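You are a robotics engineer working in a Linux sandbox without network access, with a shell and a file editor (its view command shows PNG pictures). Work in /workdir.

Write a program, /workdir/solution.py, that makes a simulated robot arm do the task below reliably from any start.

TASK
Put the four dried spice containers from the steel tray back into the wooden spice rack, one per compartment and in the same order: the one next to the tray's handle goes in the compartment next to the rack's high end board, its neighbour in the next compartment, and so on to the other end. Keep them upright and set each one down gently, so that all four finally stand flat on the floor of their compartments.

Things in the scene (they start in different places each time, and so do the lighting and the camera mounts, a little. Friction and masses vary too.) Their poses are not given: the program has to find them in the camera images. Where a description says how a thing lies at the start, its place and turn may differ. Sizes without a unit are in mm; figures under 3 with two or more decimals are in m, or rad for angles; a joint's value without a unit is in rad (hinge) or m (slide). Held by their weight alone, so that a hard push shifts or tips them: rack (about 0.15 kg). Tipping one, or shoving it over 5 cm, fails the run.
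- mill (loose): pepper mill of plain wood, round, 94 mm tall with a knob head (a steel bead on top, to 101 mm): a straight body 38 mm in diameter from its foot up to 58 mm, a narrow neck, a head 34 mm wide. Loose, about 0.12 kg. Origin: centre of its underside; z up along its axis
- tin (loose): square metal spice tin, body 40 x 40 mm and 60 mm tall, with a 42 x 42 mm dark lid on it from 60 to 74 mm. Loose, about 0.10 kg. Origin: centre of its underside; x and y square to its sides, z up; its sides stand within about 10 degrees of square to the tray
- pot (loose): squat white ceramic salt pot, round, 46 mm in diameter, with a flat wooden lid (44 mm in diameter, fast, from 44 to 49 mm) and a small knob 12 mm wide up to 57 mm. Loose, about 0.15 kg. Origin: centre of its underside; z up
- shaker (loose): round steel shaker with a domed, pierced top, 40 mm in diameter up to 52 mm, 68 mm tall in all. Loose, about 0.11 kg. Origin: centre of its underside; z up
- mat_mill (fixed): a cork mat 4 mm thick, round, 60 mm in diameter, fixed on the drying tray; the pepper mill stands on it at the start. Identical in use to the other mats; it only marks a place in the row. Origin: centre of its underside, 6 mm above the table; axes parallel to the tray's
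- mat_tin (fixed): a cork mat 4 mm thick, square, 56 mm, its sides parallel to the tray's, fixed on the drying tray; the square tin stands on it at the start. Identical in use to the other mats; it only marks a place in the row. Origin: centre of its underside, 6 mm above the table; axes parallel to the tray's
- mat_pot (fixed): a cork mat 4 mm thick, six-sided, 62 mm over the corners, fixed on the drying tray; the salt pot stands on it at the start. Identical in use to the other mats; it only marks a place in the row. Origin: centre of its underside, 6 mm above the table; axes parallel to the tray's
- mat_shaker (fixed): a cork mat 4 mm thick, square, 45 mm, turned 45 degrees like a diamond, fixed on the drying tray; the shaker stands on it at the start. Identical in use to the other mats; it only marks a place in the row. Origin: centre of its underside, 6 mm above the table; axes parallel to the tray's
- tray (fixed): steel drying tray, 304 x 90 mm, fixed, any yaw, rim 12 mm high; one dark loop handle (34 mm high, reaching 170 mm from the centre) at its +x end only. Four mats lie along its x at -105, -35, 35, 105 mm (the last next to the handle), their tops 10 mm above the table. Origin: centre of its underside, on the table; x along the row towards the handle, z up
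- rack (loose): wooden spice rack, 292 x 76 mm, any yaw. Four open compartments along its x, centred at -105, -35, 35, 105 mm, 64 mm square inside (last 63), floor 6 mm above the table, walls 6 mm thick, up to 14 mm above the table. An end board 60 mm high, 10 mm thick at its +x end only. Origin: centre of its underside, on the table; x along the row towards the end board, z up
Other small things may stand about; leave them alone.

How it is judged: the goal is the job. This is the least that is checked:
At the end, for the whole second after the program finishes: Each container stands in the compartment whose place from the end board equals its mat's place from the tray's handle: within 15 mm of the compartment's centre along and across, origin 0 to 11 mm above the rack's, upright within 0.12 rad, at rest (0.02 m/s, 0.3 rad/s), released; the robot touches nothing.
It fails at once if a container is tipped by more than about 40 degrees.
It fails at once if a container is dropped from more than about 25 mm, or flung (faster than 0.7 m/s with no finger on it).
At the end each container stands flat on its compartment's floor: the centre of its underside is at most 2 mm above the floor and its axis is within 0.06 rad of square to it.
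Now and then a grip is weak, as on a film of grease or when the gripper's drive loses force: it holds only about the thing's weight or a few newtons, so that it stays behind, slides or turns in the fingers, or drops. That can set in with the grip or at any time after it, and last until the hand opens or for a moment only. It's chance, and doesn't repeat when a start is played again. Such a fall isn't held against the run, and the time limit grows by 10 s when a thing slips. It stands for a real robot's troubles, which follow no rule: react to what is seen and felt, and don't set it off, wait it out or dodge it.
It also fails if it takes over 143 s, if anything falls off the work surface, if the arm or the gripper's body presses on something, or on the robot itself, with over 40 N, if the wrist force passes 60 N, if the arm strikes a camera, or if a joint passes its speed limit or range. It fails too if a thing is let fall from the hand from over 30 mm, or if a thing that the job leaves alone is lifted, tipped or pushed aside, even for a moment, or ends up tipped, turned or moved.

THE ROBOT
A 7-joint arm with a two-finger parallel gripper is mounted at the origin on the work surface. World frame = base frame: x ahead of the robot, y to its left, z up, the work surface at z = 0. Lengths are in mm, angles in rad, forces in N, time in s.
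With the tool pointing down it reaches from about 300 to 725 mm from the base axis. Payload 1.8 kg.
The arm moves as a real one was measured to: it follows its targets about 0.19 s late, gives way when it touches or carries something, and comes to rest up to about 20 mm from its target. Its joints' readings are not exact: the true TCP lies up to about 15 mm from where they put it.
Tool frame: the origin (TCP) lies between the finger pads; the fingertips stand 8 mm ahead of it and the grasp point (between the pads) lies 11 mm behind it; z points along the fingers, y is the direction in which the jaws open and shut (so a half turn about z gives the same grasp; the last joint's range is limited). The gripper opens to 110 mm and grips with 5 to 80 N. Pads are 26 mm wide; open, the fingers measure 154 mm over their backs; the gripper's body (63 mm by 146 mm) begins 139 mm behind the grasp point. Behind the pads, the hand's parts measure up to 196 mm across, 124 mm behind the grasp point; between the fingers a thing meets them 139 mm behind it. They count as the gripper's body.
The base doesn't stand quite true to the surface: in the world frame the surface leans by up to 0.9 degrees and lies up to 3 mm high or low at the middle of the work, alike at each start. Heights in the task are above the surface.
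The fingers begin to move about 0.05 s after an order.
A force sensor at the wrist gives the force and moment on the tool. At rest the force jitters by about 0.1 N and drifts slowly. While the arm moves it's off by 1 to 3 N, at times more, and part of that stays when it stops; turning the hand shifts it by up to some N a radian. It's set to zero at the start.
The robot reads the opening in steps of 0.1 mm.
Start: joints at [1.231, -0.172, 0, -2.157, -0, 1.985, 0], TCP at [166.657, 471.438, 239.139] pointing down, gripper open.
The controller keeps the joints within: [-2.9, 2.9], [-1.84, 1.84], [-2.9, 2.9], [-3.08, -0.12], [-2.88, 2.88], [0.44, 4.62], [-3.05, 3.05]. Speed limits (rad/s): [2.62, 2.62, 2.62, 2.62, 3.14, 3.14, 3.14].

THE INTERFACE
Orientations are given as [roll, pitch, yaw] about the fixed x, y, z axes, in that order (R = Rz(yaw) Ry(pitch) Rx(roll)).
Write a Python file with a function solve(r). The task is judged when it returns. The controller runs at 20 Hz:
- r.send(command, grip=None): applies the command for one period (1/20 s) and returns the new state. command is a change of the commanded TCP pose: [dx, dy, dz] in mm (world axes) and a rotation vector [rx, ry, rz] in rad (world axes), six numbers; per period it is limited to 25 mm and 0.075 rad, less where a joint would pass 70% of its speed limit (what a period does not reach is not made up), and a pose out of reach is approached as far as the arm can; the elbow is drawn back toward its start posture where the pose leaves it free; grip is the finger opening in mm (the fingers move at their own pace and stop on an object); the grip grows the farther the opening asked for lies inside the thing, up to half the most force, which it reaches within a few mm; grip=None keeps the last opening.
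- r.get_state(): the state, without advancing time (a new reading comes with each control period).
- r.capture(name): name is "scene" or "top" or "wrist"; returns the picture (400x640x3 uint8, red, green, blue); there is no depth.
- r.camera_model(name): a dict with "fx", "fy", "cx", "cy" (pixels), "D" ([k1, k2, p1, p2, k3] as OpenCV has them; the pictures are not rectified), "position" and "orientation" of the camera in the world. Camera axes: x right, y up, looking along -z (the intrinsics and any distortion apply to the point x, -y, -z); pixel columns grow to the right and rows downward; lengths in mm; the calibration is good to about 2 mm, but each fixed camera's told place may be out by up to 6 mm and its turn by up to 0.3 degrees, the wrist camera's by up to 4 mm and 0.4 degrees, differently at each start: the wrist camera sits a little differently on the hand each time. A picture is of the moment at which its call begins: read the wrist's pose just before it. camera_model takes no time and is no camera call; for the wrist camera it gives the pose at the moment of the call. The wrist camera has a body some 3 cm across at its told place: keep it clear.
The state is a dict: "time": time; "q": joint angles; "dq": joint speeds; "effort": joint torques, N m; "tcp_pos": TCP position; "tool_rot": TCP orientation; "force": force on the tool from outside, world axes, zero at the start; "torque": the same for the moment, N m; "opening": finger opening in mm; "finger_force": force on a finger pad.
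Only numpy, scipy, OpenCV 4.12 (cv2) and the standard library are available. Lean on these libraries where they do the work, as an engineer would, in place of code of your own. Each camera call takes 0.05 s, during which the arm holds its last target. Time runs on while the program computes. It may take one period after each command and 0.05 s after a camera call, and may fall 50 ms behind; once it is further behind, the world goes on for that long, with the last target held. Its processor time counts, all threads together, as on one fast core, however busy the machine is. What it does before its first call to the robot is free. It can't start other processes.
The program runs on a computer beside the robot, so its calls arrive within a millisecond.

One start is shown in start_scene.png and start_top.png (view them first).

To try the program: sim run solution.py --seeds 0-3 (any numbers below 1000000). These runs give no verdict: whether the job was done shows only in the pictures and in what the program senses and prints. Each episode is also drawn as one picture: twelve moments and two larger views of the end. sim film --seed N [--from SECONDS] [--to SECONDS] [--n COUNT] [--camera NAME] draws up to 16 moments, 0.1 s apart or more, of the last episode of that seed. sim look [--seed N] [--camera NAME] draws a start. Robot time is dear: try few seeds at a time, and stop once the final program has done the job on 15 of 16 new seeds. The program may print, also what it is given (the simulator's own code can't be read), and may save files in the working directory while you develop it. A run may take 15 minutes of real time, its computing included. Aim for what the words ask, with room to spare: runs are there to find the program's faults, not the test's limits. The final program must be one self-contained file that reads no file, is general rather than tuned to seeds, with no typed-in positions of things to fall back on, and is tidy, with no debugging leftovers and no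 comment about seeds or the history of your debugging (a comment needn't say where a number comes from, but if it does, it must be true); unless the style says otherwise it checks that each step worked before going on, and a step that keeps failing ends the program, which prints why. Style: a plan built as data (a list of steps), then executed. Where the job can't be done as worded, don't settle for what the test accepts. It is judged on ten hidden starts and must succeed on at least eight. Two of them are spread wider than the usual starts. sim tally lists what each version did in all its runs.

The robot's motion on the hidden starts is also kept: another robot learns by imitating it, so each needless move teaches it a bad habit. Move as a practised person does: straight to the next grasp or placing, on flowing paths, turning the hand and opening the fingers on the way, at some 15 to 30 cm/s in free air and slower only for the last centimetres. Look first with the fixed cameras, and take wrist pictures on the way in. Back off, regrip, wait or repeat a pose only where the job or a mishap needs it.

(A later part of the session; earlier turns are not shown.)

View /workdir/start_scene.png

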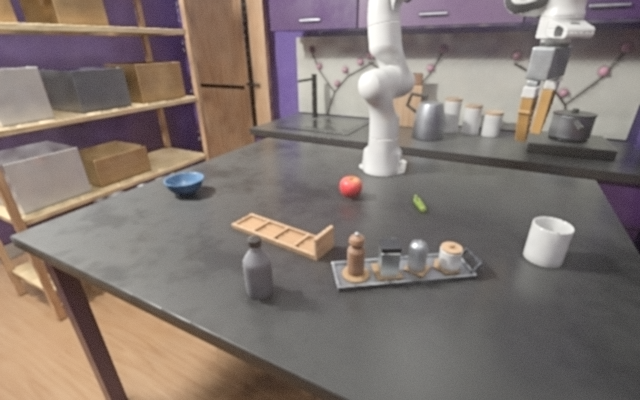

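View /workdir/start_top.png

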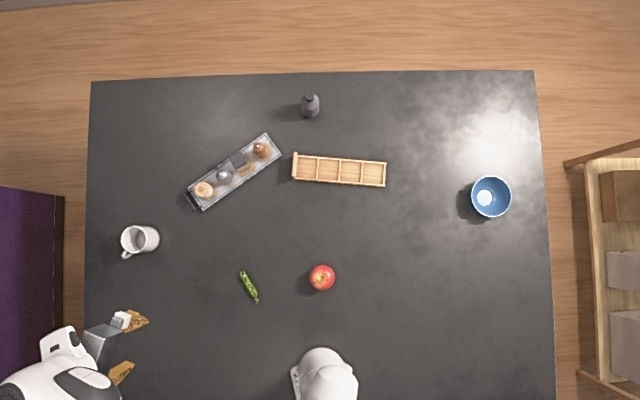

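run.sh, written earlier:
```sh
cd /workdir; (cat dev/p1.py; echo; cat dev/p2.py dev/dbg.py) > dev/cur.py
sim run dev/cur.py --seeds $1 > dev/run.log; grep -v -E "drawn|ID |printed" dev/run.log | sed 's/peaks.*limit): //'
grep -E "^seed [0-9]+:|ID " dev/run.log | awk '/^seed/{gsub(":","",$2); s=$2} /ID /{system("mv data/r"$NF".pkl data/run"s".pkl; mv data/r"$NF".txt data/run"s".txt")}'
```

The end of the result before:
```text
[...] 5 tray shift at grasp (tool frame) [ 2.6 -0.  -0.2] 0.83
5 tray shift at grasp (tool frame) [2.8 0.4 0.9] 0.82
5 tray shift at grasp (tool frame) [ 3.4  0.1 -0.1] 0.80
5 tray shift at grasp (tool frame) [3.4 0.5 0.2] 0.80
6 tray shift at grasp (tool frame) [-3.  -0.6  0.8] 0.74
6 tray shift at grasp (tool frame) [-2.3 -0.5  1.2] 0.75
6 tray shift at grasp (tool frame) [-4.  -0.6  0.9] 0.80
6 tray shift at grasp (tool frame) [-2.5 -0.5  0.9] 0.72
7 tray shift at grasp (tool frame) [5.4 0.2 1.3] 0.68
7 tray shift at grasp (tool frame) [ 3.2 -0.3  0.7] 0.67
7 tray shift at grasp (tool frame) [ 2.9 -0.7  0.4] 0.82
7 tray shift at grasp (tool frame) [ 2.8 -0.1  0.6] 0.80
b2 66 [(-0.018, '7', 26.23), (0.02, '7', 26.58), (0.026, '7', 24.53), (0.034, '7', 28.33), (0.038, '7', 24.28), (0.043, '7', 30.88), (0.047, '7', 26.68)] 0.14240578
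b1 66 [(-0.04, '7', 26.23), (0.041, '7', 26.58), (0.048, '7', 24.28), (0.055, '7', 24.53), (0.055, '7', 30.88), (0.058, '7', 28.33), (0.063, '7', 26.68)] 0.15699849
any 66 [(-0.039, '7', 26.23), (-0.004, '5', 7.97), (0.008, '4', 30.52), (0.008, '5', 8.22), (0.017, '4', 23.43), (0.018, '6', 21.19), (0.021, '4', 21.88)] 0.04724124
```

```bash
cd /workdir; cat > dev/ed.py <<'E'
class F:
    def __init__(s,p): s.p=p; s.t=open(p).read()
    def rep(s,a,b):
        assert a in s.t,a
        s.t=s.t.replace(a,b)
    def cut(s,a,b,new):
        i=s.t.index(a); j=s.t.index(b,i); s.t=s.t[:i]+new+s.t[j:]
    def save(s): open(s.p,'w').write(s.t)
E
python3 - <<'E'
import sys; sys.path.insert(0,'dev')
from ed import F
f=F('dev/p1.py')
f.rep("blur=1.5, known=None):","blur=1.5, known=None, reluctance=0.0):")
f.rep("scores = scores.mean(1)","scores = scores.mean(1) - reluctance * np.square(nudges[:, :2]).sum(1)")
f.rep("46, 57, 24)","46, 57, 27)"); f.rep("40, 68, 27)","40, 68, 29)")
f.save()
f=F('dev/p2.py')
f.rep("""        self.offset += 0.4 * (self.at - self.expected[1] - self.offset)
        self.offset = np.clip(self.offset, -OFFSET_LIMIT, OFFSET_LIMIT)
""","""        change = 0.55 * (np.clip(self.at - self.expected[1], -OFFSET_LIMIT, OFFSET_LIMIT) - self.offset)
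        self.offset += change
        self.drift += 0.5 * (change - self.drift)
""")
f.rep("        self.offset = np.zeros(6)\n","        self.offset, self.drift = np.zeros(6), np.zeros(6)\n        self.velocity = np.zeros(6)\n")
f.rep("change = self.reference - self.offset - last","change = self.reference - self.offset - LEAD * self.drift - last")
f.rep("FLIP = ","LEAD = np.array([2, 2, 0, 1, 1, 0])  # periods for which the offset's drift is foreseen\nFLIP = ")
f.rep("        self.at = to_vector(self.tool, self.at[5])\n","        before, self.at = self.at, to_vector(self.tool, self.at[5])\n        self.velocity = (self.at - before) / (periods * DT)\n")
f.rep("""        nudges = nudge_grid(10, 2) if fixture.seen else nudge_grid(27, 3, dz=(-10, 0, 10))
        _, pose = view.search(fixture.parts, old, nudges, blocked, 9, 2)
        blocked = self._covered(view, tool, fixture, pose)
""","""        pose, reluctance = old, 0.0
        if fixture.seen:
            reluctance = 0.15 / (50 + np.linalg.norm(tool.p - fixture.seen_from) ** 2 / 100)
        else:
            _, pose = view.search(fixture.parts, old, nudge_grid(27, 3, dz=(-10, 0, 10)), blocked, 9, 2)
            blocked = self._covered(view, tool, fixture, pose)
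        _, pose = view.search(fixture.parts, pose, nudge_grid(10.5, 1.5), blocked, 5, 1.2, reluctance=reluctance)
        blocked = self._covered(view, tool, fixture, pose)
""")
f.rep("fixture.pose, fixture.seen = pose, True","fixture.pose, fixture.seen, fixture.seen_from = pose, True, tool.p")
f.rep("        self.seen = False\n","        self.seen, self.seen_from = False, None\n")
f.rep("blocked, (4, 3, 2, 2))","blocked, (3, 2, 2))")
f.cut("        looks_at = [110","            t += pace * DT * (1.5","""        # A look is due once the hand is this near the goal and this low.
        looks = [(110, np.inf), (30, np.inf), (10, arch.gate + 10), (10, goal[2] + (3 if held else 28))] if look else []
        t, pace, looked = 0.0, 1.0, 0.0
        while t < arch.duration + 4:
            off = np.linalg.norm(arm.at[:2] - goal[:2])
            miss = np.linalg.norm(arm.at[:2] + 0.12 * arm.velocity[:2] - goal[:2])
            allowed = np.interp(arm.reference[2], (goal[2] - 5, goal[2] + 8), (5.5, 11)) if held else 11
            entering = t > arch.fall_at and goal[2] - 9 < arm.reference[2] < arch.gate + 6
            pace += 0.6 * ((np.clip((allowed - miss) / 2.5, 0.2, 1) if entering else 1) - pace)
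            due = None
            pending = [(near, low) for near, low in looks if off > near or arm.at[2] > low]
            if on_lift and arm.at[2] > lifted:
                due, on_lift = on_lift, None
            elif len(pending) < len(looks) and arm.state["time"] > looked + 0.17:
                looks, looked = pending, arm.state["time"]
                due = partial(look, len(looks) < 2)
""")
f.rep("look(last) is called","look(close) is called")
f.rep("def look(last)","def look(close)"); f.rep("if last and","if close and")
f.save()
E
bash dev/run.sh 4-11; python3 dev/sum.py 4 5 6 7 8 9 10 11
```

```text
seed 4: ran (33.04 s, 0.59 s of it while the program computed)
  {'wrist_N': 7.16, 'joint_speed': 0.33}
    all four containers stand in the rack
seed 5: ran (33.12 s, 0.57 s of it while the program computed)
  {'wrist_N': 8.85, 'joint_speed': 0.52}
    all four containers stand in the rack
seed 6: ran (31.96 s, 0.56 s of it while the program computed)
  {'wrist_N': 6.2, 'joint_speed': 0.31}
    all four containers stand in the rack
seed 7: ran (37.42 s, 0.72 s of it while the program computed)
  {'wrist_N': 7.59, 'joint_speed': 0.24}
    all four containers stand in the rack
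seed 8: ran (37.43 s, 0.53 s of it while the program computed)
  {'wrist_N': 8.65, 'joint_speed': 0.36}
    all four containers stand in the rack
seed 9: ran (35.27 s, 0.62 s of it while the program computed)
  {'wrist_N': 8.65, 'joint_speed': 0.26}
    all four containers stand in the rack
seed 10: ran (37.07 s, 0.57 s of it while the program computed)
  {'wrist_N': 9.29, 'joint_speed': 0.34}
    all four containers stand in the rack
seed 11: ran (28.8 s, 0.6 s of it while the program computed)
  {'wrist_N': 10.77, 'joint_speed': 0.47}
    all four containers stand in the rack
8 run
== seed 4
  hold 0.59 -0.39 29.15 [-1.9 0.11 29.2] | wall [5.3 -4.3] | touched 8.09 1.28 [-1.9 3.5] | item mill 0.46 [-4.1 -3.6 4.9] -3.14
  hold 0.60 -0.88 28.32 [-2.3 0.02 28.3] | wall [4.7 -2.3] | touched 15.89 1.06 [1.7 -0.34] | item tin 0.67 [-0.46 0.61 5.7] -3.13
  hold 0.69 -2.43 23.32 [-3.0 0.22 23.3] | wall [-3.7 -2.2] | touched 23.24 0.28 [3.5 0.24] | item pot 0.53 [-1.9 2.8 6.2] -3.13
  hold 0.67 -2.40 25.82 [-3.0 0.59 25.8] | wall [-4.0 -2.0] | touched 30.24 0.81 [1.7 -1.7] | item shaker 0.58 [-0.70 3.0 6.2] -3.13
  min {'fix': 0.75, 'item': 0.46, 'hold': 0.59}
== seed 5
  hold 0.73 -1.51 24.50 [-0.98 -0.04 24.5] | wall [4.6 1.2] | touched 8.72 1.00 [1.7 2.6] | item pot 0.55 [0.23 -2.1 5.0] 3.13
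  hold 0.61 0.71 24.44 [1.0 0.43 24.4] | wall [0.32 -1.3] | touched 15.53 0.32 [3.5 -0.49] | item shaker 0.64 [-3.4 1.9 5.3] 3.12
  hold 0.62 1.00 26.76 [2.8 -0.12 26.8] | wall [2.4 -0.58] | touched 22.77 0.63 [2.8 -0.28] | item tin 0.72 [-1.8 0.56 6.7] 3.11
  hold 0.48 0.80 31.29 [2.8 -0.59 31.3] | wall [1.7 -0.67] | touched 30.38 0.25 [1.1 0.02] | item mill 0.44 [1.7 0.00 8.4] 3.13
  min {'fix': 0.77, 'item': 0.44, 'hold': 0.48}
== seed 6
  hold 0.62 2.17 27.66 [0.23 1.5 27.7] | wall [-1.5 2.7] | touched 8.51 2.24 [-4.1 1.4] | item shaker 0.54 [-1.2 -2.7 5.4] 0.01
  hold 0.66 -0.78 27.75 [-2.2 0.14 27.8] | wall [3.6 -3.2] | touched 15.66 1.22 [-2.6 2.1] | item tin 0.67 [-2.2 -1.6 6.8] -0.00
  hold 0.56 -0.90 31.13 [-3.0 0.56 31.1] | wall [3.4 -2.3] | touched 22.76 -0.05 [1.9 0.24] | item mill 0.54 [1.8 1.3 7.9] -0.00
  hold 0.65 0.66 26.13 [-0.65 -0.29 26.1] | wall [-0.06 -0.56] | touched 29.21 0.30 [-0.32 1.9] | item pot 0.62 [-1.4 0.04 4.5] 0.00
  min {'fix': 0.65, 'item': 0.54, 'hold': 0.56}
== seed 7
  hold 0.49 0.52 28.94 [3.0 -0.77 28.9] | wall [4.7 1.0] | touched 10.96 0.79 [-0.66 -0.54] | item mill 0.53 [-2.4 2.0 6.2] 0.00
  hold 0.66 -1.69 29.38 [-0.17 -0.58 29.4] | wall [0.89 0.20] | touched 19.01 0.90 [-0.14 -0.99] | item shaker 0.72 [-1.4 0.74 5.6] 0.00
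  hold 0.67 -0.22 28.14 [1.7 -0.17 28.2] | wall [-3.7 -0.01] | touched 25.46 0.61 [3.1 -0.42] | item tin 0.55 [-2.9 -1.6 4.4] 0.01
  hold 0.60 -0.11 24.84 [2.1 -0.50 24.9] | wall [1.5 -2.1] | touched 34.56 1.99 [1.3 -0.66] | item pot 0.62 [-2.7 -0.82 7.4] -0.00
  min {'fix': 0.62, 'item': 0.48, 'hold': 0.49}
== seed 8
  hold 0.54 1.01 27.41 [0.31 0.91 27.4] | wall [8.0 -2.8] | touched 9.83 0.05 [5.3 -3.5] | item shaker 0.72 [5.0 1.00 4.7] 0.01
  hold 0.69 -0.52 26.64 [-1.8 -0.38 26.7] | wall [-0.36 2.9] | touched 19.03 -0.83 [-2.9 2.0] | item tin 0.74 [-2.7 -0.58 6.6] 0.00
  hold 0.56 -0.40 29.21 [-2.0 0.68 29.2] | wall [5.0 -2.5] | touched 25.88 -0.84 [0.26 -0.61] | item mill 0.55 [1.3 0.92 7.6] 0.01
  hold 0.77 -0.30 24.97 [-1.9 0.63 25.0] | wall [-0.49 1.3] | touched 34.68 0.71 [-0.62 2.4] | item pot 0.55 [-2.7 0.78 5.4] 0.00
  min {'fix': 0.63, 'item': 0.55, 'hold': 0.54}
== seed 9
  hold 0.51 -1.28 27.21 [-0.02 -2.7 27.2] | wall [0.57 1.9] | touched 8.77 1.83 [3.2 2.7] | item tin 0.63 [-3.4 -3.2 7.3] 0.00
  hold 0.61 0.92 26.64 [1.9 -0.04 26.6] | wall [4.1 1.7] | touched 16.62 -2.46 [1.2 -0.51] | item shaker 0.67 [-2.0 0.13 6.7] 0.01
  hold 0.76 0.38 23.37 [2.2 -0.19 23.4] | wall [4.4 0.59] | touched 24.37 0.96 [1.6 -0.45] | item pot 0.67 [-3.1 -0.69 5.1] 0.01
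  hold 0.50 -1.17 31.35 [1.1 -0.64 31.4] | wall [4.0 -0.52] | touched 32.57 0.42 [2.8 -0.44] | item mill 0.49 [-5.0 -0.47 3.5] 0.01
  min {'fix': 0.48, 'item': 0.49, 'hold': 0.5}
== seed 10
  hold 0.70 2.27 30.10 [2.7 0.21 30.1] | wall [-1.5 2.3] | touched 9.57 2.58 [-3.7 2.5] | item shaker 0.63 [2.8 2.3 5.1] -3.14
  hold 0.72 -1.22 22.05 [0.05 -0.19 22.1] | wall [-0.71 -2.5] | touched 17.37 0.39 [0.31 -3.5] | item pot 0.74 [-3.9 1.8 7.9] 3.12
  hold 0.61 -0.18 31.23 [0.04 -0.17 31.2] | wall [0.60 -4.6] | touched 25.57 0.44 [1.5 0.14] | item mill 0.60 [-0.18 -0.13 6.7] 3.13
  hold 0.76 0.52 28.49 [0.22 -0.19 28.5] | wall [-0.63 -1.5] | touched 34.32 -0.24 [0.18 0.33] | item tin 0.69 [0.08 -0.24 5.4] -3.14
  min {'fix': 0.65, 'item': 0.56, 'hold': 0.61}
== seed 11
  hold 0.53 0.88 27.19 [-0.16 -2.3 27.2] | wall [-1.6 3.2] | touched 7.95 1.97 [-2.1 3.2] | item tin 0.62 [2.8 -4.3 5.8] -3.12
  hold 0.77 -1.27 23.83 [-2.2 -0.44 23.8] | wall [-0.96 -3.2] | touched 14.10 -2.95 [3.8 0.30] | item pot 0.68 [-2.5 2.8 5.8] -3.14
  hold 0.48 -1.10 31.57 [-2.7 -0.64 31.6] | wall [-2.9 -1.9] | touched 20.00 0.10 [2.1 -1.9] | item mill 0.53 [-2.0 1.3 6.0] -3.13
  hold 0.67 1.91 29.47 [0.33 -0.30 29.5] | wall [2.4 0.21] | touched 26.05 -0.16 [3.7 0.24] | item shaker 0.53 [-4.3 3.6 5.6] 3.14
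  min {'fix': 0.67, 'item': 0.53, 'hold': 0.48}
```

```bash
cd /workdir; cat > dev/plot.py <<'E'
from dyn import *
ns=sys.argv[1:]; im=np.full((len(ns)*440,1900,3),255,'u1')
for j,n in enumerate(ns):
    T=get(n); t=np.array([a[0]['time'] for a in T]); ref=np.array([a[1] for a in T]); at=np.array([a[2] for a in T]); off=np.array([a[3] for a in T])
    N=np.arange(t[0],t[-1],.05); R=np.array([np.interp(N,t,ref[:,i]) for i in range(6)]).T
    Y=R[0]+lfilter([0,0,.146],[1,-1.457,.603],R-R[0],axis=0); Y=np.array([np.interp(t,N,Y[:,i]) for i in range(6)]).T
    X=t*90; v=np.linalg.norm(np.gradient(at[:,:3],t,axis=0),axis=1)
    def P(y,y0,c): cv2.polylines(im,[np.c_[X,j*440+y0-y].astype('i4')],False,c); cv2.line(im,(0,j*440+y0),(1900,j*440+y0),(200,200,200))
    P((at-Y)[:,0]*6,70,(0,0,255));P((at-Y)[:,1]*6,70,(0,160,0));P(off[:,0]*4,190,(0,0,255));P(off[:,1]*4,190,(0,160,0));P(at[:,2]*.9,430,(255,0,0)); P(v*.5,430,(0,0,0))
cv2.imwrite('/workdir/pics/a.png',im)
E
python3 dev/plot.py 8 4 11; python3 dev/ts.py 8 8.5 9.9 | cut -c1-150
```

View /workdir/pics/a.png

```text
8.53 ref [ 620.5 -325.9  130. ] at-ref [-12.4  37.2  24.6] [-0.1  0.2 -1.6] off [-10.2  -0.8  -2. ] dq [-0.43  0.56  0.17  0.62  0.09 -0.08 -0.39] F -
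8.63 ref [ 626.1 -339.8  120.1] at-ref [-11.1  32.8  23.7] [-0.1  0.3 -1.3] off [-10.2   0.   -2.3] dq [-0.41  0.58  0.17  0.6   0.08 -0.03 -0.35] F 0
8.68 ref [ 629.6 -348.4  113.3] at-ref [-11.8  32.6  24.3] [-0.1  0.3 -1.3] off [-10.2   0.1  -2.7] dq [-0.37  0.55  0.14  0.56  0.07 -0.03 -0.31] F -
8.73 ref [ 632.5 -355.8  106.4] at-ref [-12.   31.6  24.6] [-0.1  0.4 -1.2] off [-10.4   0.2  -3.1] dq [-0.38  0.58  0.15  0.61  0.07 -0.05 -0.32] F -
8.78 ref [ 635.  -362.1   99.7] at-ref [-11.4  29.4  24.9] [-0.   0.4 -1.1] off [-10.4   0.4  -3.3] dq [-0.38  0.6   0.17  0.65  0.06 -0.05 -0.3 ] F -
8.83 ref [ 637.1 -367.6   93.1] at-ref [-10.3  26.3  24.8] [ 0.   0.4 -1. ] off [-10.5   0.6  -3.5] dq [-0.38  0.6   0.18  0.65  0.04 -0.03 -0.27] F -
8.88 ref [ 638.8 -372.2   86.7] at-ref [-8.9 22.7 24.4] [-0.   0.4 -0.8] off [-10.5   0.7  -3.6] dq [-0.36  0.58  0.18  0.62  0.02 -0.02 -0.24] F -1.2
8.93 ref [ 640.2 -376.    80.6] at-ref [-7.5 18.9 23.5] [-0.   0.4 -0.7] off [-10.5   0.7  -3.8] dq [-0.34  0.55  0.18  0.58  0.01  0.   -0.2 ] F -3.2
8.98 ref [ 641.8 -380.3   72.3] at-ref [-6.6 16.4 24.8] [ 0.   0.3 -0.7] off [-10.6   0.7  -4. ] dq [-0.31  0.52  0.17  0.53  0.   -0.   -0.17] F -1.4
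9.08 ref [ 642.3 -382.6   64.9] at-ref [-3.4  8.3 18.2] [ 0.2  0.4 -0.5] off [-11.1   1.2  -4.8] dq [-0.24  0.44  0.15  0.42 -0.   -0.   -0.12] F -0.3
9.13 ref [ 642.4 -383.2   60.7] at-ref [-2.2  5.2 15.8] [ 0.3  0.4 -0.4] off [-11.3   1.4  -5.4] dq [-0.18  0.37  0.12  0.34 -0.   -0.   -0.09] F -1.3
9.18 ref [ 642.2 -383.2   55.9] at-ref [-1.2  2.7 14.8] [ 0.4  0.5 -0.3] off [-11.6   1.7  -5.8] dq [-0.15  0.31  0.11  0.27  0.   -0.   -0.08] F -2.0
9.23 ref [ 642.1 -383.1   50.2] at-ref [-0.4  1.2 15.3] [ 0.6  0.6 -0.2] off [-11.8   2.3  -6.2] dq [-0.12  0.24  0.11  0.19 -0.    0.   -0.06] F -2.4
9.33 ref [ 642.  -382.5   46.6] at-ref [ 0.5  0.4 10.2] [0.9 0.7 0. ] off [-12.1   3.9  -6.4] dq [-0.07  0.13  0.09  0.04 -0.    0.07 -0.02] F -1.7 37
9.38 ref [ 641.9 -382.1   45. ] at-ref [1.1 0.5 8.3] [1.  0.7 0.1] off [-11.9   4.6  -6.2] dq [-0.04  0.08  0.06 -0.   -0.    0.1  -0.  ] F -1.2 37.2 
9.43 ref [ 641.8 -381.9   42.7] at-ref [2.4 0.2 8.1] [1.  0.5 0.1] off [-11.2   5.   -5.7] dq [-0.02  0.07  0.05 -0.    0.    0.15  0.  ] F -2.6 37.2 
9.53 ref [ 641.8 -381.5   40.4] at-ref [ 6.2 -0.9  7.5] [ 0.8 -0.   0.2] off [-8.   5.  -4.2] dq [-0.02  0.03  0.04 -0.03 -0.    0.16 -0.  ] F -1.5 37
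9.58 ref [ 641.8 -381.3   38.8] at-ref [ 7.5 -1.3  8. ] [ 0.7 -0.2  0.2] off [-6.4  5.  -3.5] dq [-0.01 -0.    0.03 -0.07 -0.    0.14 -0.  ] F -0.5 37
9.63 ref [ 641.8 -381.1   37.2] at-ref [ 8.1 -1.9  8.3] [ 0.6 -0.4  0.2] off [-4.9  4.7 -3. ] dq [-0.    0.    0.02 -0.1  -0.03  0.17 -0.  ] F -0.3 37
9.68 ref [ 641.8 -381.    35.7] at-ref [ 8.  -2.6  7.6] [ 0.4 -0.4  0.3] off [-3.5  4.3 -2.9] dq [-0.01  0.    0.03 -0.14 -0.06  0.17  0.  ] F 0.1 37.
9.73 ref [ 641.8 -381.    34.2] at-ref [ 7.1 -3.2  6.4] [ 0.3 -0.4  0.3] off [-2.4  3.6 -3.4] dq [-0.01  0.    0.03 -0.16 -0.07  0.17  0.  ] F -0.2 37
9.78 ref [ 641.7 -380.9   32.6] at-ref [ 5.8 -3.6  4.8] [ 0.1 -0.3  0.4] off [-1.4  2.9 -4.3] dq [-0.02  0.    0.04 -0.17 -0.07  0.17 -0.  ] F -0.4 37
9.83 ref [ 641.7 -380.9   31.1] at-ref [ 5.3 -3.4  4. ] [ 0.1 -0.4  0.4] off [-0.1  2.4 -4.9] dq [-0.02 -0.07  0.05 -0.08 -0.08  0.08 -0.  ] F 11.3 37
9.88 ref [ 641.7 -380.9   36.1] at-ref [ 5.1 -3.5 -0.6] [-0.  -0.4  0.5] off [ 1.4  1.7 -4. ] dq [-0.02 -0.06  0.05 -0.14 -0.07  0.1  -0.  ] F 0.4 37.
```

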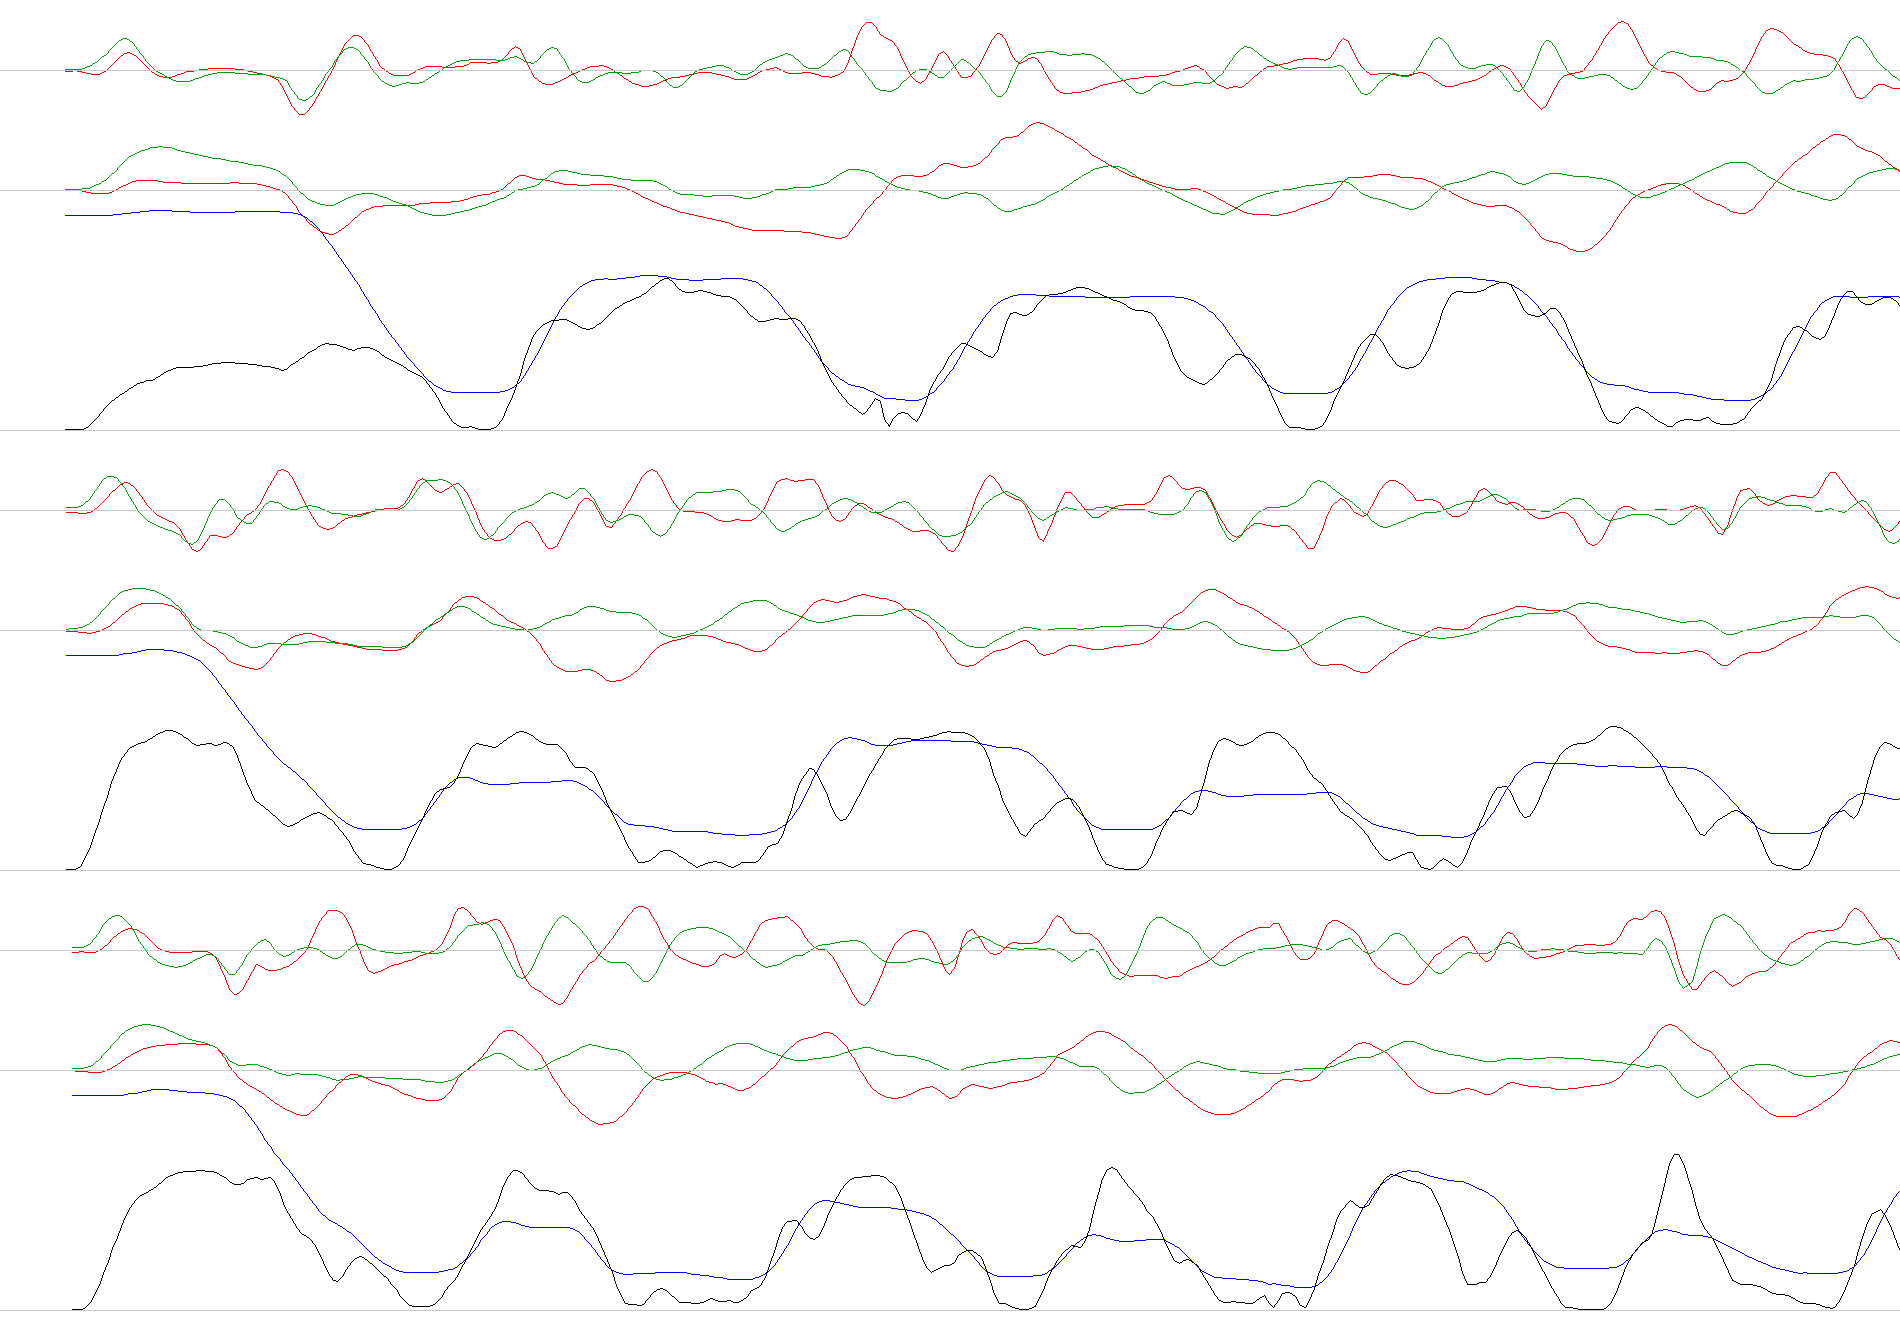

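```bash
cd /workdir; python3 - <<'E'
import sys; sys.path.insert(0,'dev')
from ed import F
f=F('dev/p2.py')
f.rep("change = 0.55 * (np","change = OFFSET_GAIN * (np")
f.rep("LEAD = np.array([2, 2, 0, 1, 1, 0])  # periods for which the offset's drift is foreseen","""# Tilt is corrected only slowly: forcing the sticking wrist joints would shake the fingertips.
OFFSET_GAIN = np.array([0.5, 0.5, 0.35, 0.01, 0.01, 0.2])
LEAD = np.array([1.5, 1.5, 0, 0, 0, 0])  # periods for which the offset's drift is foreseen""")
f.rep("200, 130, 0.75","200, 130, 0.88")
f.save()
E
bash dev/run.sh 8,12,13,14; python3 dev/sum.py 8 12 13 14; python3 dev/plot.py 8 12 13
```

View /workdir/pics/a.png

```text
seed 8: ran (36.78 s, 0.42 s of it while the program computed)
  {'wrist_N': 7.41, 'joint_speed': 0.34}
    all four containers stand in the rack
seed 12: ran (31.37 s, 0.47 s of it while the program computed)
  {'wrist_N': 6.69, 'joint_speed': 0.28}
    all four containers stand in the rack
seed 13: ran (35.63 s, 0.62 s of it while the program computed)
  {'wrist_N': 11.28, 'joint_speed': 0.56}
    stopped: the shaker keeps touching something above the floor of its compartment
seed 14: ran (35.1 s, 0.75 s of it while the program computed)
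  {'wrist_N': 5.44, 'joint_speed': 0.41}
    all four containers stand in the rack
4 run
== seed 8
  hold 0.63 -0.23 27.84 [-0.57 0.87 27.8] | wall [2.2 0.61] | touched 9.38 0.87 [2.2 -1.8] | item shaker 0.74 [2.3 0.67 5.0] 0.00
  hold 0.73 -0.04 26.56 [-1.9 0.32 26.6] | wall [2.6 -2.2] | touched 18.43 -1.07 [-0.54 1.3] | item tin 0.76 [-0.42 -0.32 6.5] 0.02
  hold 0.53 -0.10 29.08 [-2.3 0.89 29.1] | wall [1.1 -0.50] | touched 25.38 -1.37 [1.8 -1.2] | item mill 0.58 [3.0 1.3 7.2] 0.01
  hold 0.77 -0.05 25.32 [-1.5 0.85 25.4] | wall [4.0 -2.6] | touched 34.02 1.12 [2.3 -0.10] | item pot 0.48 [1.4 1.5 5.4] 0.00
  min {'fix': 0.65, 'item': 0.48, 'hold': 0.53}
== seed 12
  hold 0.59 0.10 29.93 [0.74 -0.59 29.9] | wall [-0.81 -1.8] | touched 8.22 1.75 [-0.67 0.02] | item mill 0.63 [1.2 -0.60 5.3] 3.14
  hold 0.59 -0.16 28.68 [0.57 0.51 28.7] | wall [1.6 0.29] | touched 15.03 0.20 [3.7 1.9] | item tin 0.76 [-4.3 0.74 5.6] 3.12
  hold 0.71 0.46 26.83 [1.7 -0.42 26.8] | wall [-0.24 -0.64] | touched 21.48 0.47 [1.4 1.6] | item pot 0.69 [-2.9 0.80 6.5] 3.13
  hold 0.64 0.27 25.61 [1.4 -0.35 25.6] | wall [-0.16 -1.3] | touched 28.57 0.29 [2.0 0.43] | item shaker 0.39 [-11.6 5.2 7.3] 3.14
  min {'fix': 0.76, 'item': 0.39, 'hold': 0.59}
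== seed 13
  hold 0.55 1.19 28.74 [1.3 -1.6 28.8] | wall [0.16 -2.1] | touched 8.01 2.56 [-1.3 1.7] | item mill 0.54 [5.0 0.14 4.0] 3.12
  hold 0.65 1.19 26.56 [2.1 0.37 26.6] | wall [1.7 -0.76] | touched 14.96 0.91 [-0.44 1.0] | item tin 0.71 [1.7 -1.3 5.0] 3.12
  hold 0.67 1.06 24.56 [2.3 -0.53 24.6] | wall [0.85 -0.80] | touched 21.96 1.94 [1.3 1.2] | item pot 0.60 [-1.0 -1.3 7.2] 3.12
  held shaker 28.41 0.25 0.38 -8.00 SLID
  min {'fix': 0.73, 'item': 0.51, 'hold': 0.49}
== seed 14
  hold 0.53 0.16 26.56 [-1.7 -0.13 26.6] | wall [1.7 -0.48] | touched 9.50 2.63 [3.0 1.4] | item shaker 0.57 [0.88 -2.9 6.3] 3.13
  hold 0.51 0.14 26.76 [-2.0 -0.37 26.8] | wall [0.60 0.72] | touched 17.20 2.17 [3.0 0.83] | item tin 0.63 [0.53 -2.4 6.1] 3.12
  hold 0.75 -1.79 25.09 [-3.5 -0.17 25.1] | wall [-0.71 0.23] | touched 24.55 1.58 [0.23 0.10] | item pot 0.67 [0.04 -1.0 5.9] 3.13
  hold 0.44 -0.90 31.33 [-4.1 -0.17 31.4] | wall [-0.40 0.86] | touched 32.35 -0.38 [1.1 0.23] | item mill 0.55 [-1.4 -0.16 5.8] 3.13
  min {'fix': 0.76, 'item': 0.53, 'hold': 0.44}
```

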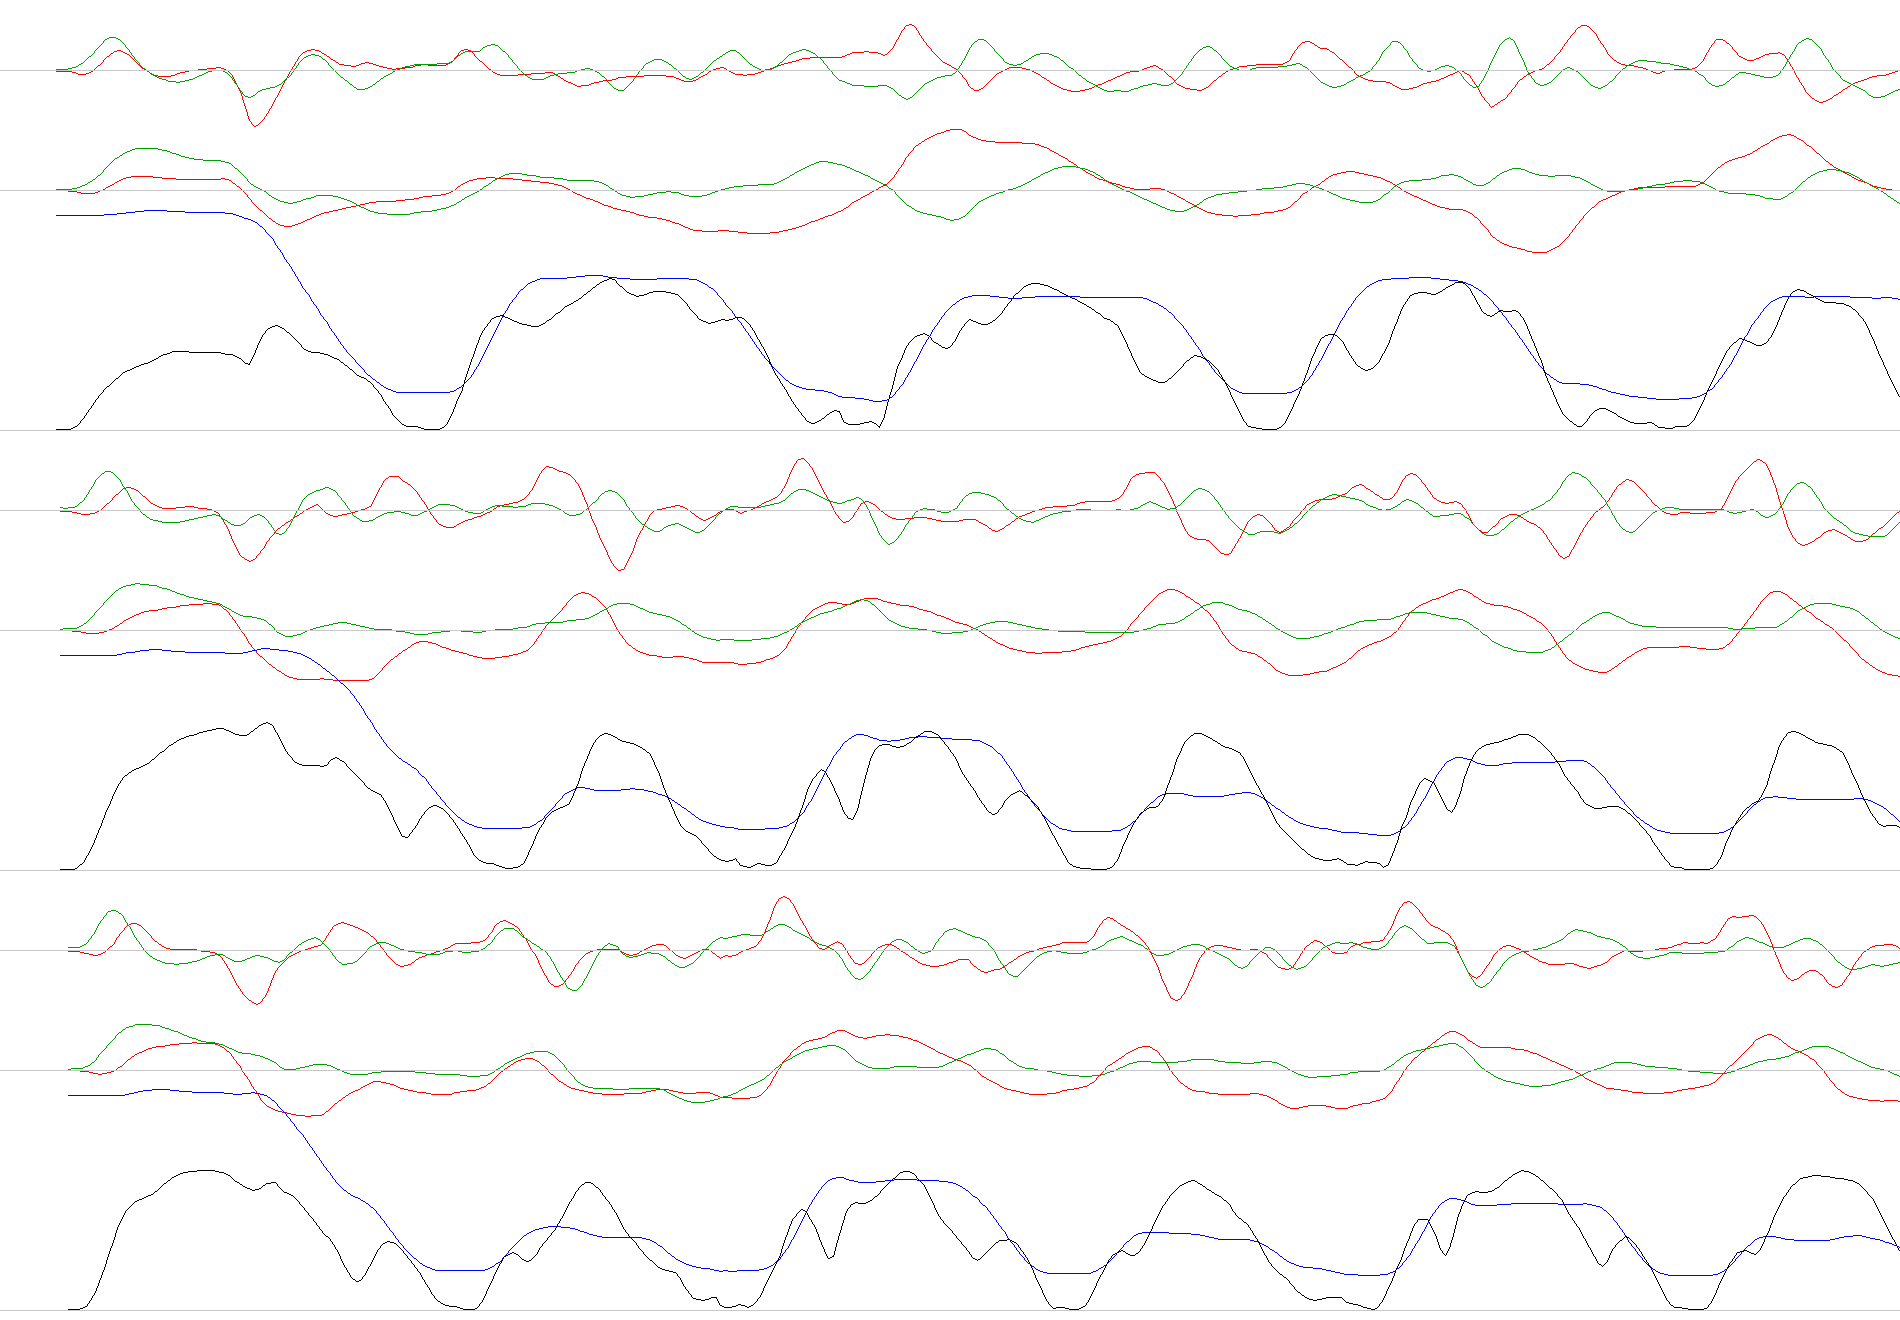

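```bash
cd /workdir; sed -n '/gripped 2[56]/,$p' data/run13.txt | grep -v down | head -30; python3 dev/show.py 12 27.3 31; cp pics/a.png pics/b.png; python3 dev/show.py 13 25.6 30.3;  python3 -c "
import cv2,numpy as np
a=cv2.imread('pics/a.png');b=cv2.imread('pics/b.png');cv2.imwrite('pics/a.png',np.vstack([a[:1240],b[:620]]))"
```

View /workdir/pics/a.png

```text
  gripped 26.16 37.25 39.88 [0.15 0.14 -2.9 -0.00 0.01 0.01]
  hold 0.49 -0.20 26.13 [4.0 -2.5 26.2]
arch 26.16 top 116.56 gate 61.14 cross 0.28 2.44 fall 2.29 0.90
  held shaker 26.71 0.46 0.52 -8.00 
  held shaker 28.41 0.25 0.38 -8.00 SLID
  fix 28.41 0.77 [0.27 -3.0 -0.60] -0.00 [-0.03 0.00] z 5.82
  held shaker 28.81 0.44 0.44 2.00 
  fix 28.81 0.80 [0.67 2.4 1.2] -0.00 [-0.03 0.00] z 6.98
  held shaker 29.31 0.57 0.57 0.00 
  fix 29.31 0.78 [-1.4 2.7 0.39] 0.00 [-0.03 0.00] z 7.38
  held shaker 29.51 0.52 0.52 2.00 
  fix 29.51 0.76 [-0.89 0.60 0.38] 0.00 [-0.03 0.01] z 7.75
  held shaker 29.61 0.51 0.51 2.00 
  fix 29.61 0.75 [-0.25 0.11 -0.07] 0.00 [-0.03 0.01] z 7.69
  touched 29.61 9.16 [3.6 -0.54]
arch 29.61 top 56.05 gate 51.83 cross 0.00 0.30 fall 0.39 0.48
  held shaker 29.71 0.51 0.51 2.00 
  fix 29.71 0.74 [0.02 0.02 -0.04] 0.00 [-0.04 0.01] z 7.64
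  held shaker 31.21 0.53 0.53 0.00 
  fix 31.21 0.76 [-0.18 0.38 0.24] 0.00 [-0.03 0.01] z 7.88
  touched 31.21 8.90 [-0.22 1.1]
arch 31.21 top 56.08 gate 52.02 cross 0.00 0.30 fall 0.39 0.48
  held shaker 31.31 0.51 0.51 2.00 
  fix 31.31 0.78 [-0.03 -0.09 0.01] -0.00 [-0.03 0.01] z 7.89
  held shaker 32.81 0.51 0.51 0.00 
  fix 32.81 0.76 [-0.21 0.13 0.08] -0.00 [-0.03 0.01] z 7.97
  touched 32.81 8.35 [-0.08 -0.00]
arch 32.81 top 56.15 gate 52.11 cross 0.00 0.30 fall 0.39 0.48
  held shaker 32.91 0.52 0.52 2.00 
  fix 32.91 0.77 [0.01 -0.07 -0.16] 0.00 [-0.04 0.01] z 7.81
```

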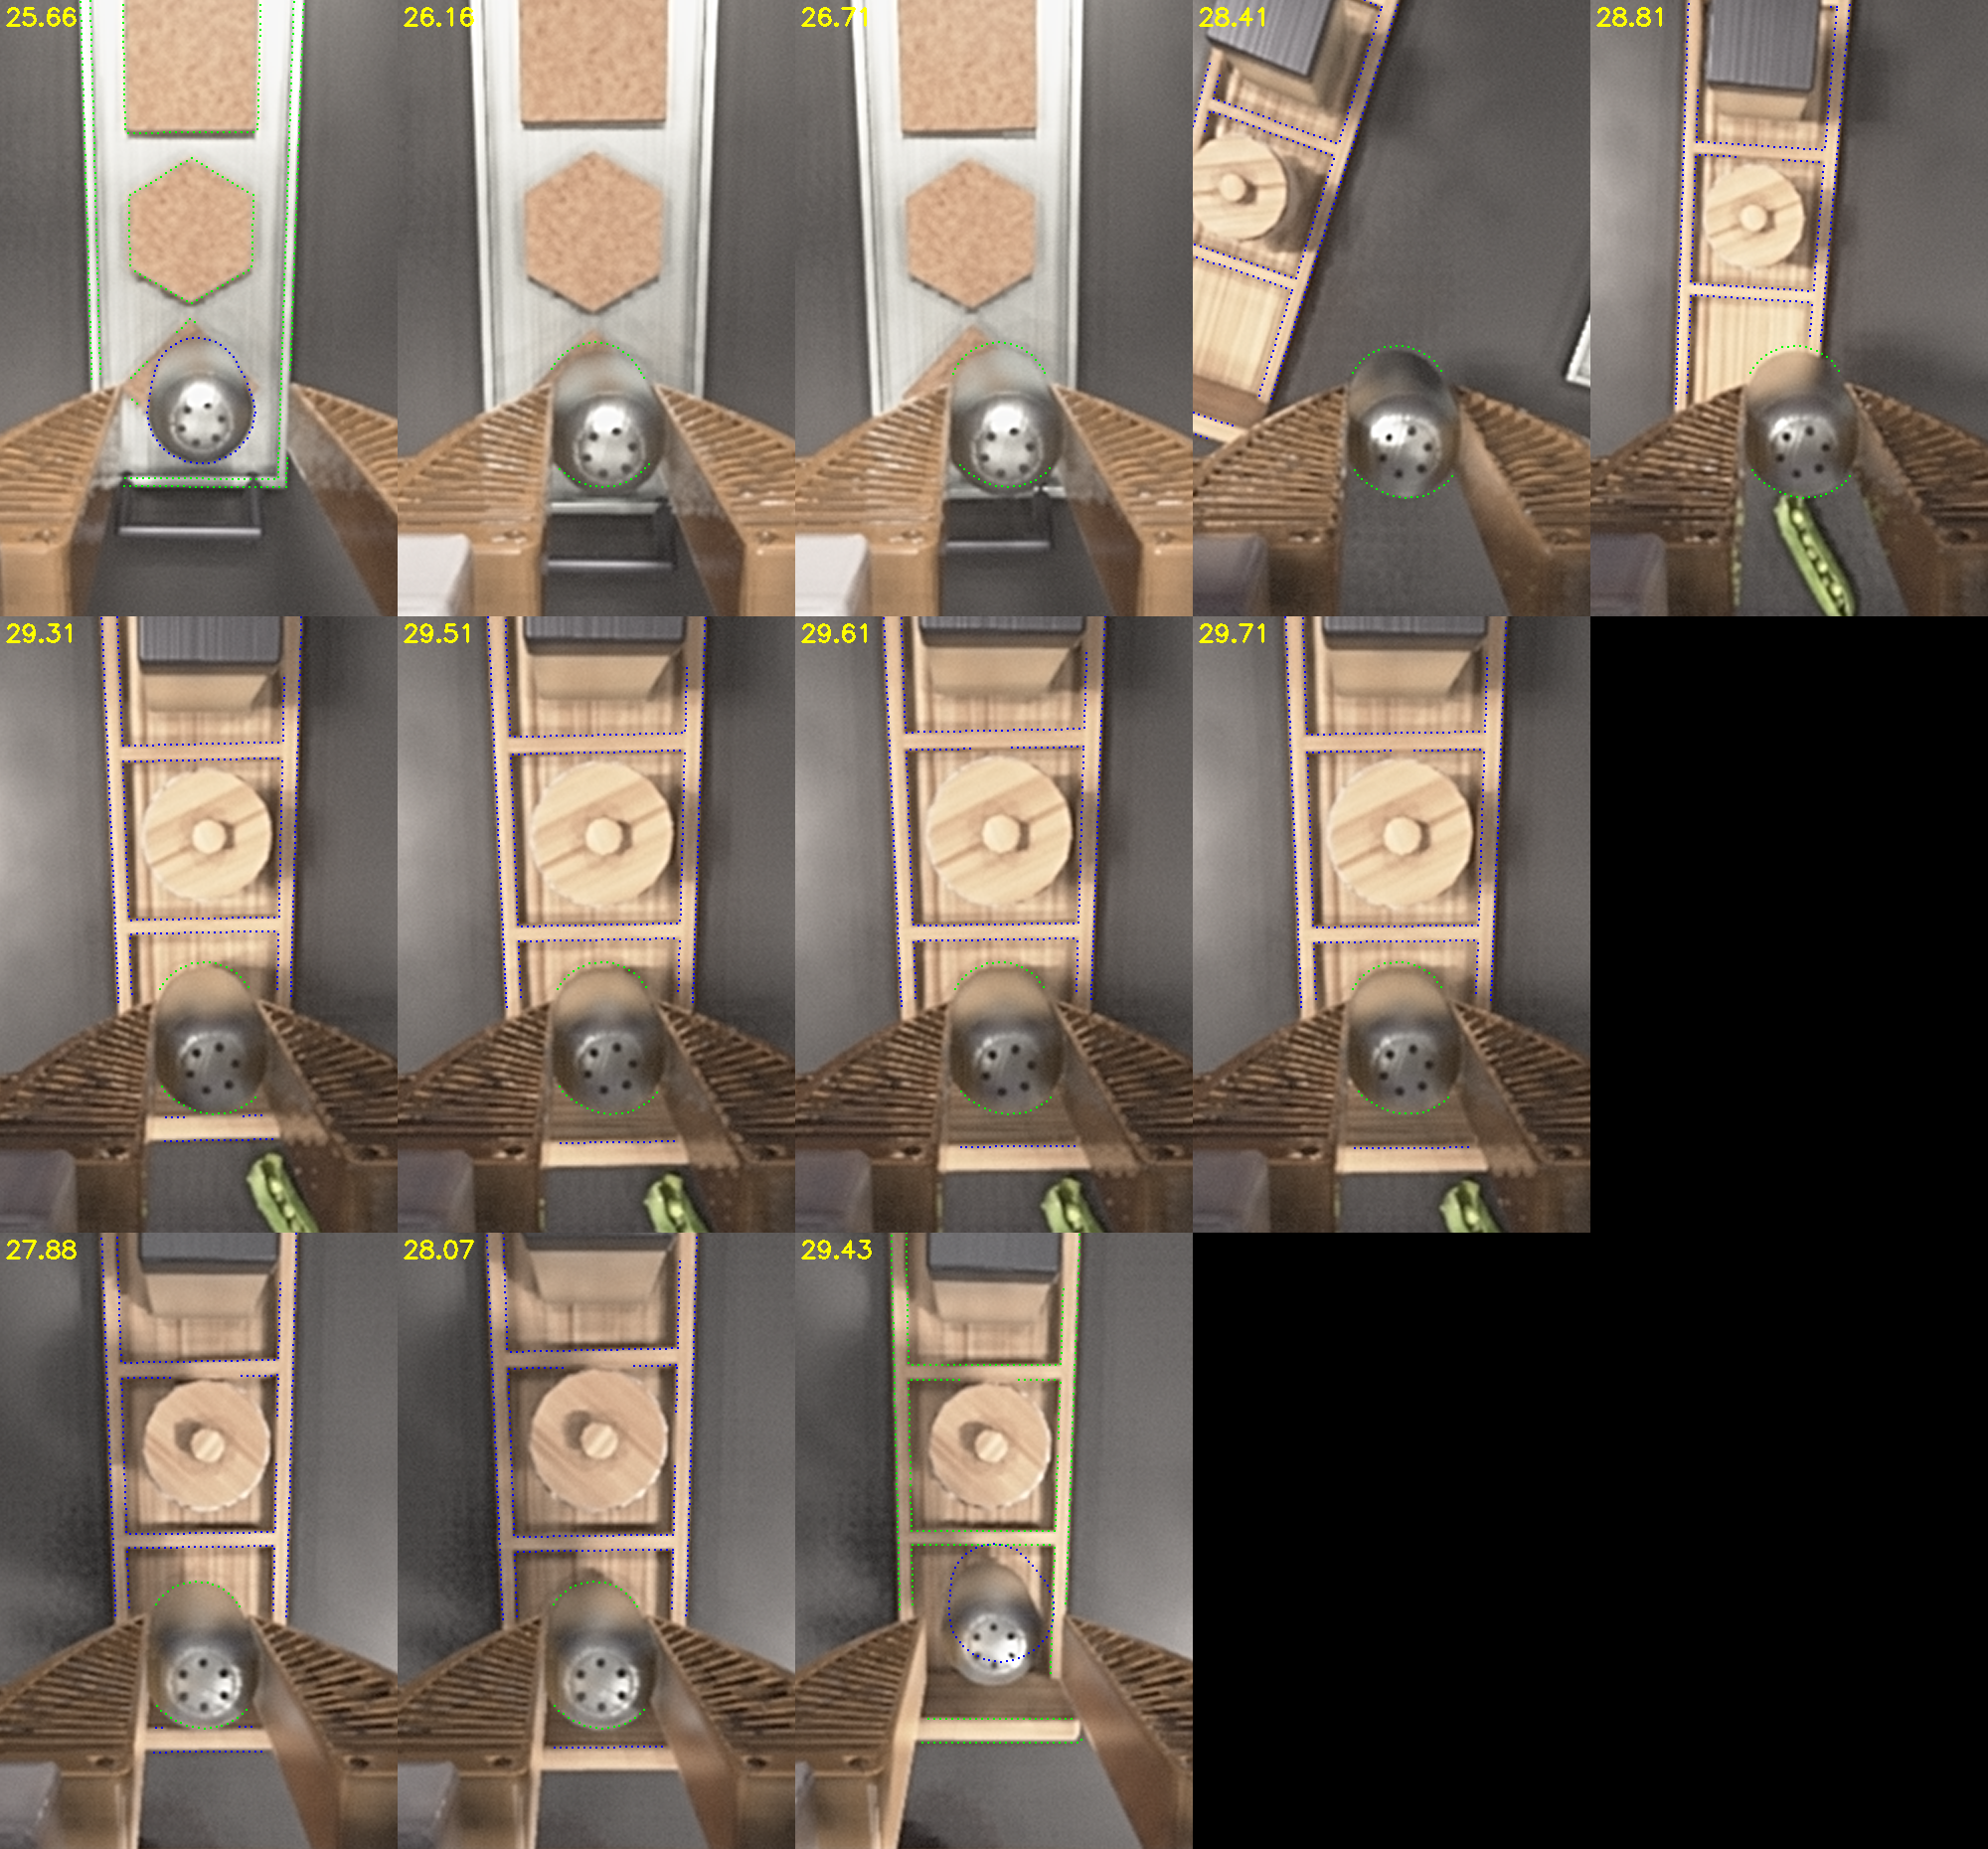

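```bash
cd /workdir; cat > dev/shape2.py <<'E'
import sys,pickle; sys.path.insert(0,'/workdir/dev')
from p1 import *
from scipy.optimize import least_squares
R=[]
for n in (8,12,13,14,9,10):
    L,_=pickle.load(open(f'/workdir/data/run{n}.pkl','rb'))
    for k,a in L:
        if k=='pic': pic=a
        if k=='fit' and len(a[0])==1 and pic[3]>60:
            v=View(pic[0],pic[1]); pose=Pose(*a[1])
            R.append(cv2.resize(v.plan_view(Pose(pose.p+(0,0,68)),20,20,.25)[0],(160,160)))
            g=cv2.GaussianBlur(R[-1].mean(2).astype('f4'),(0,0),2); b=cv2.morphologyEx(g,cv2.MORPH_BLACKHAT,np.ones((17,17),'u1'))
            pk=(b==cv2.dilate(b,np.ones((15,15),'u1'))); yy,xx=np.nonzero(pk); ok=np.hypot(xx-80,yy-80)<46; yy,xx=yy[ok],xx[ok]; i=np.argsort(-b[yy,xx])[:7]; P=np.c_[xx[i],yy[i]]/4-20
            r=np.hypot(*(P-P.mean(0)).T)
            if r.std()<.4: print(n,P.mean(0).round(1),r.mean().round(2),end='; ')
cv2.imwrite('pics/a.png',np.vstack([np.hstack(R[:8]),np.hstack(R[8:16])])[...,::-1])
E
python3 dev/shape2.py
```

View /workdir/pics/a.png

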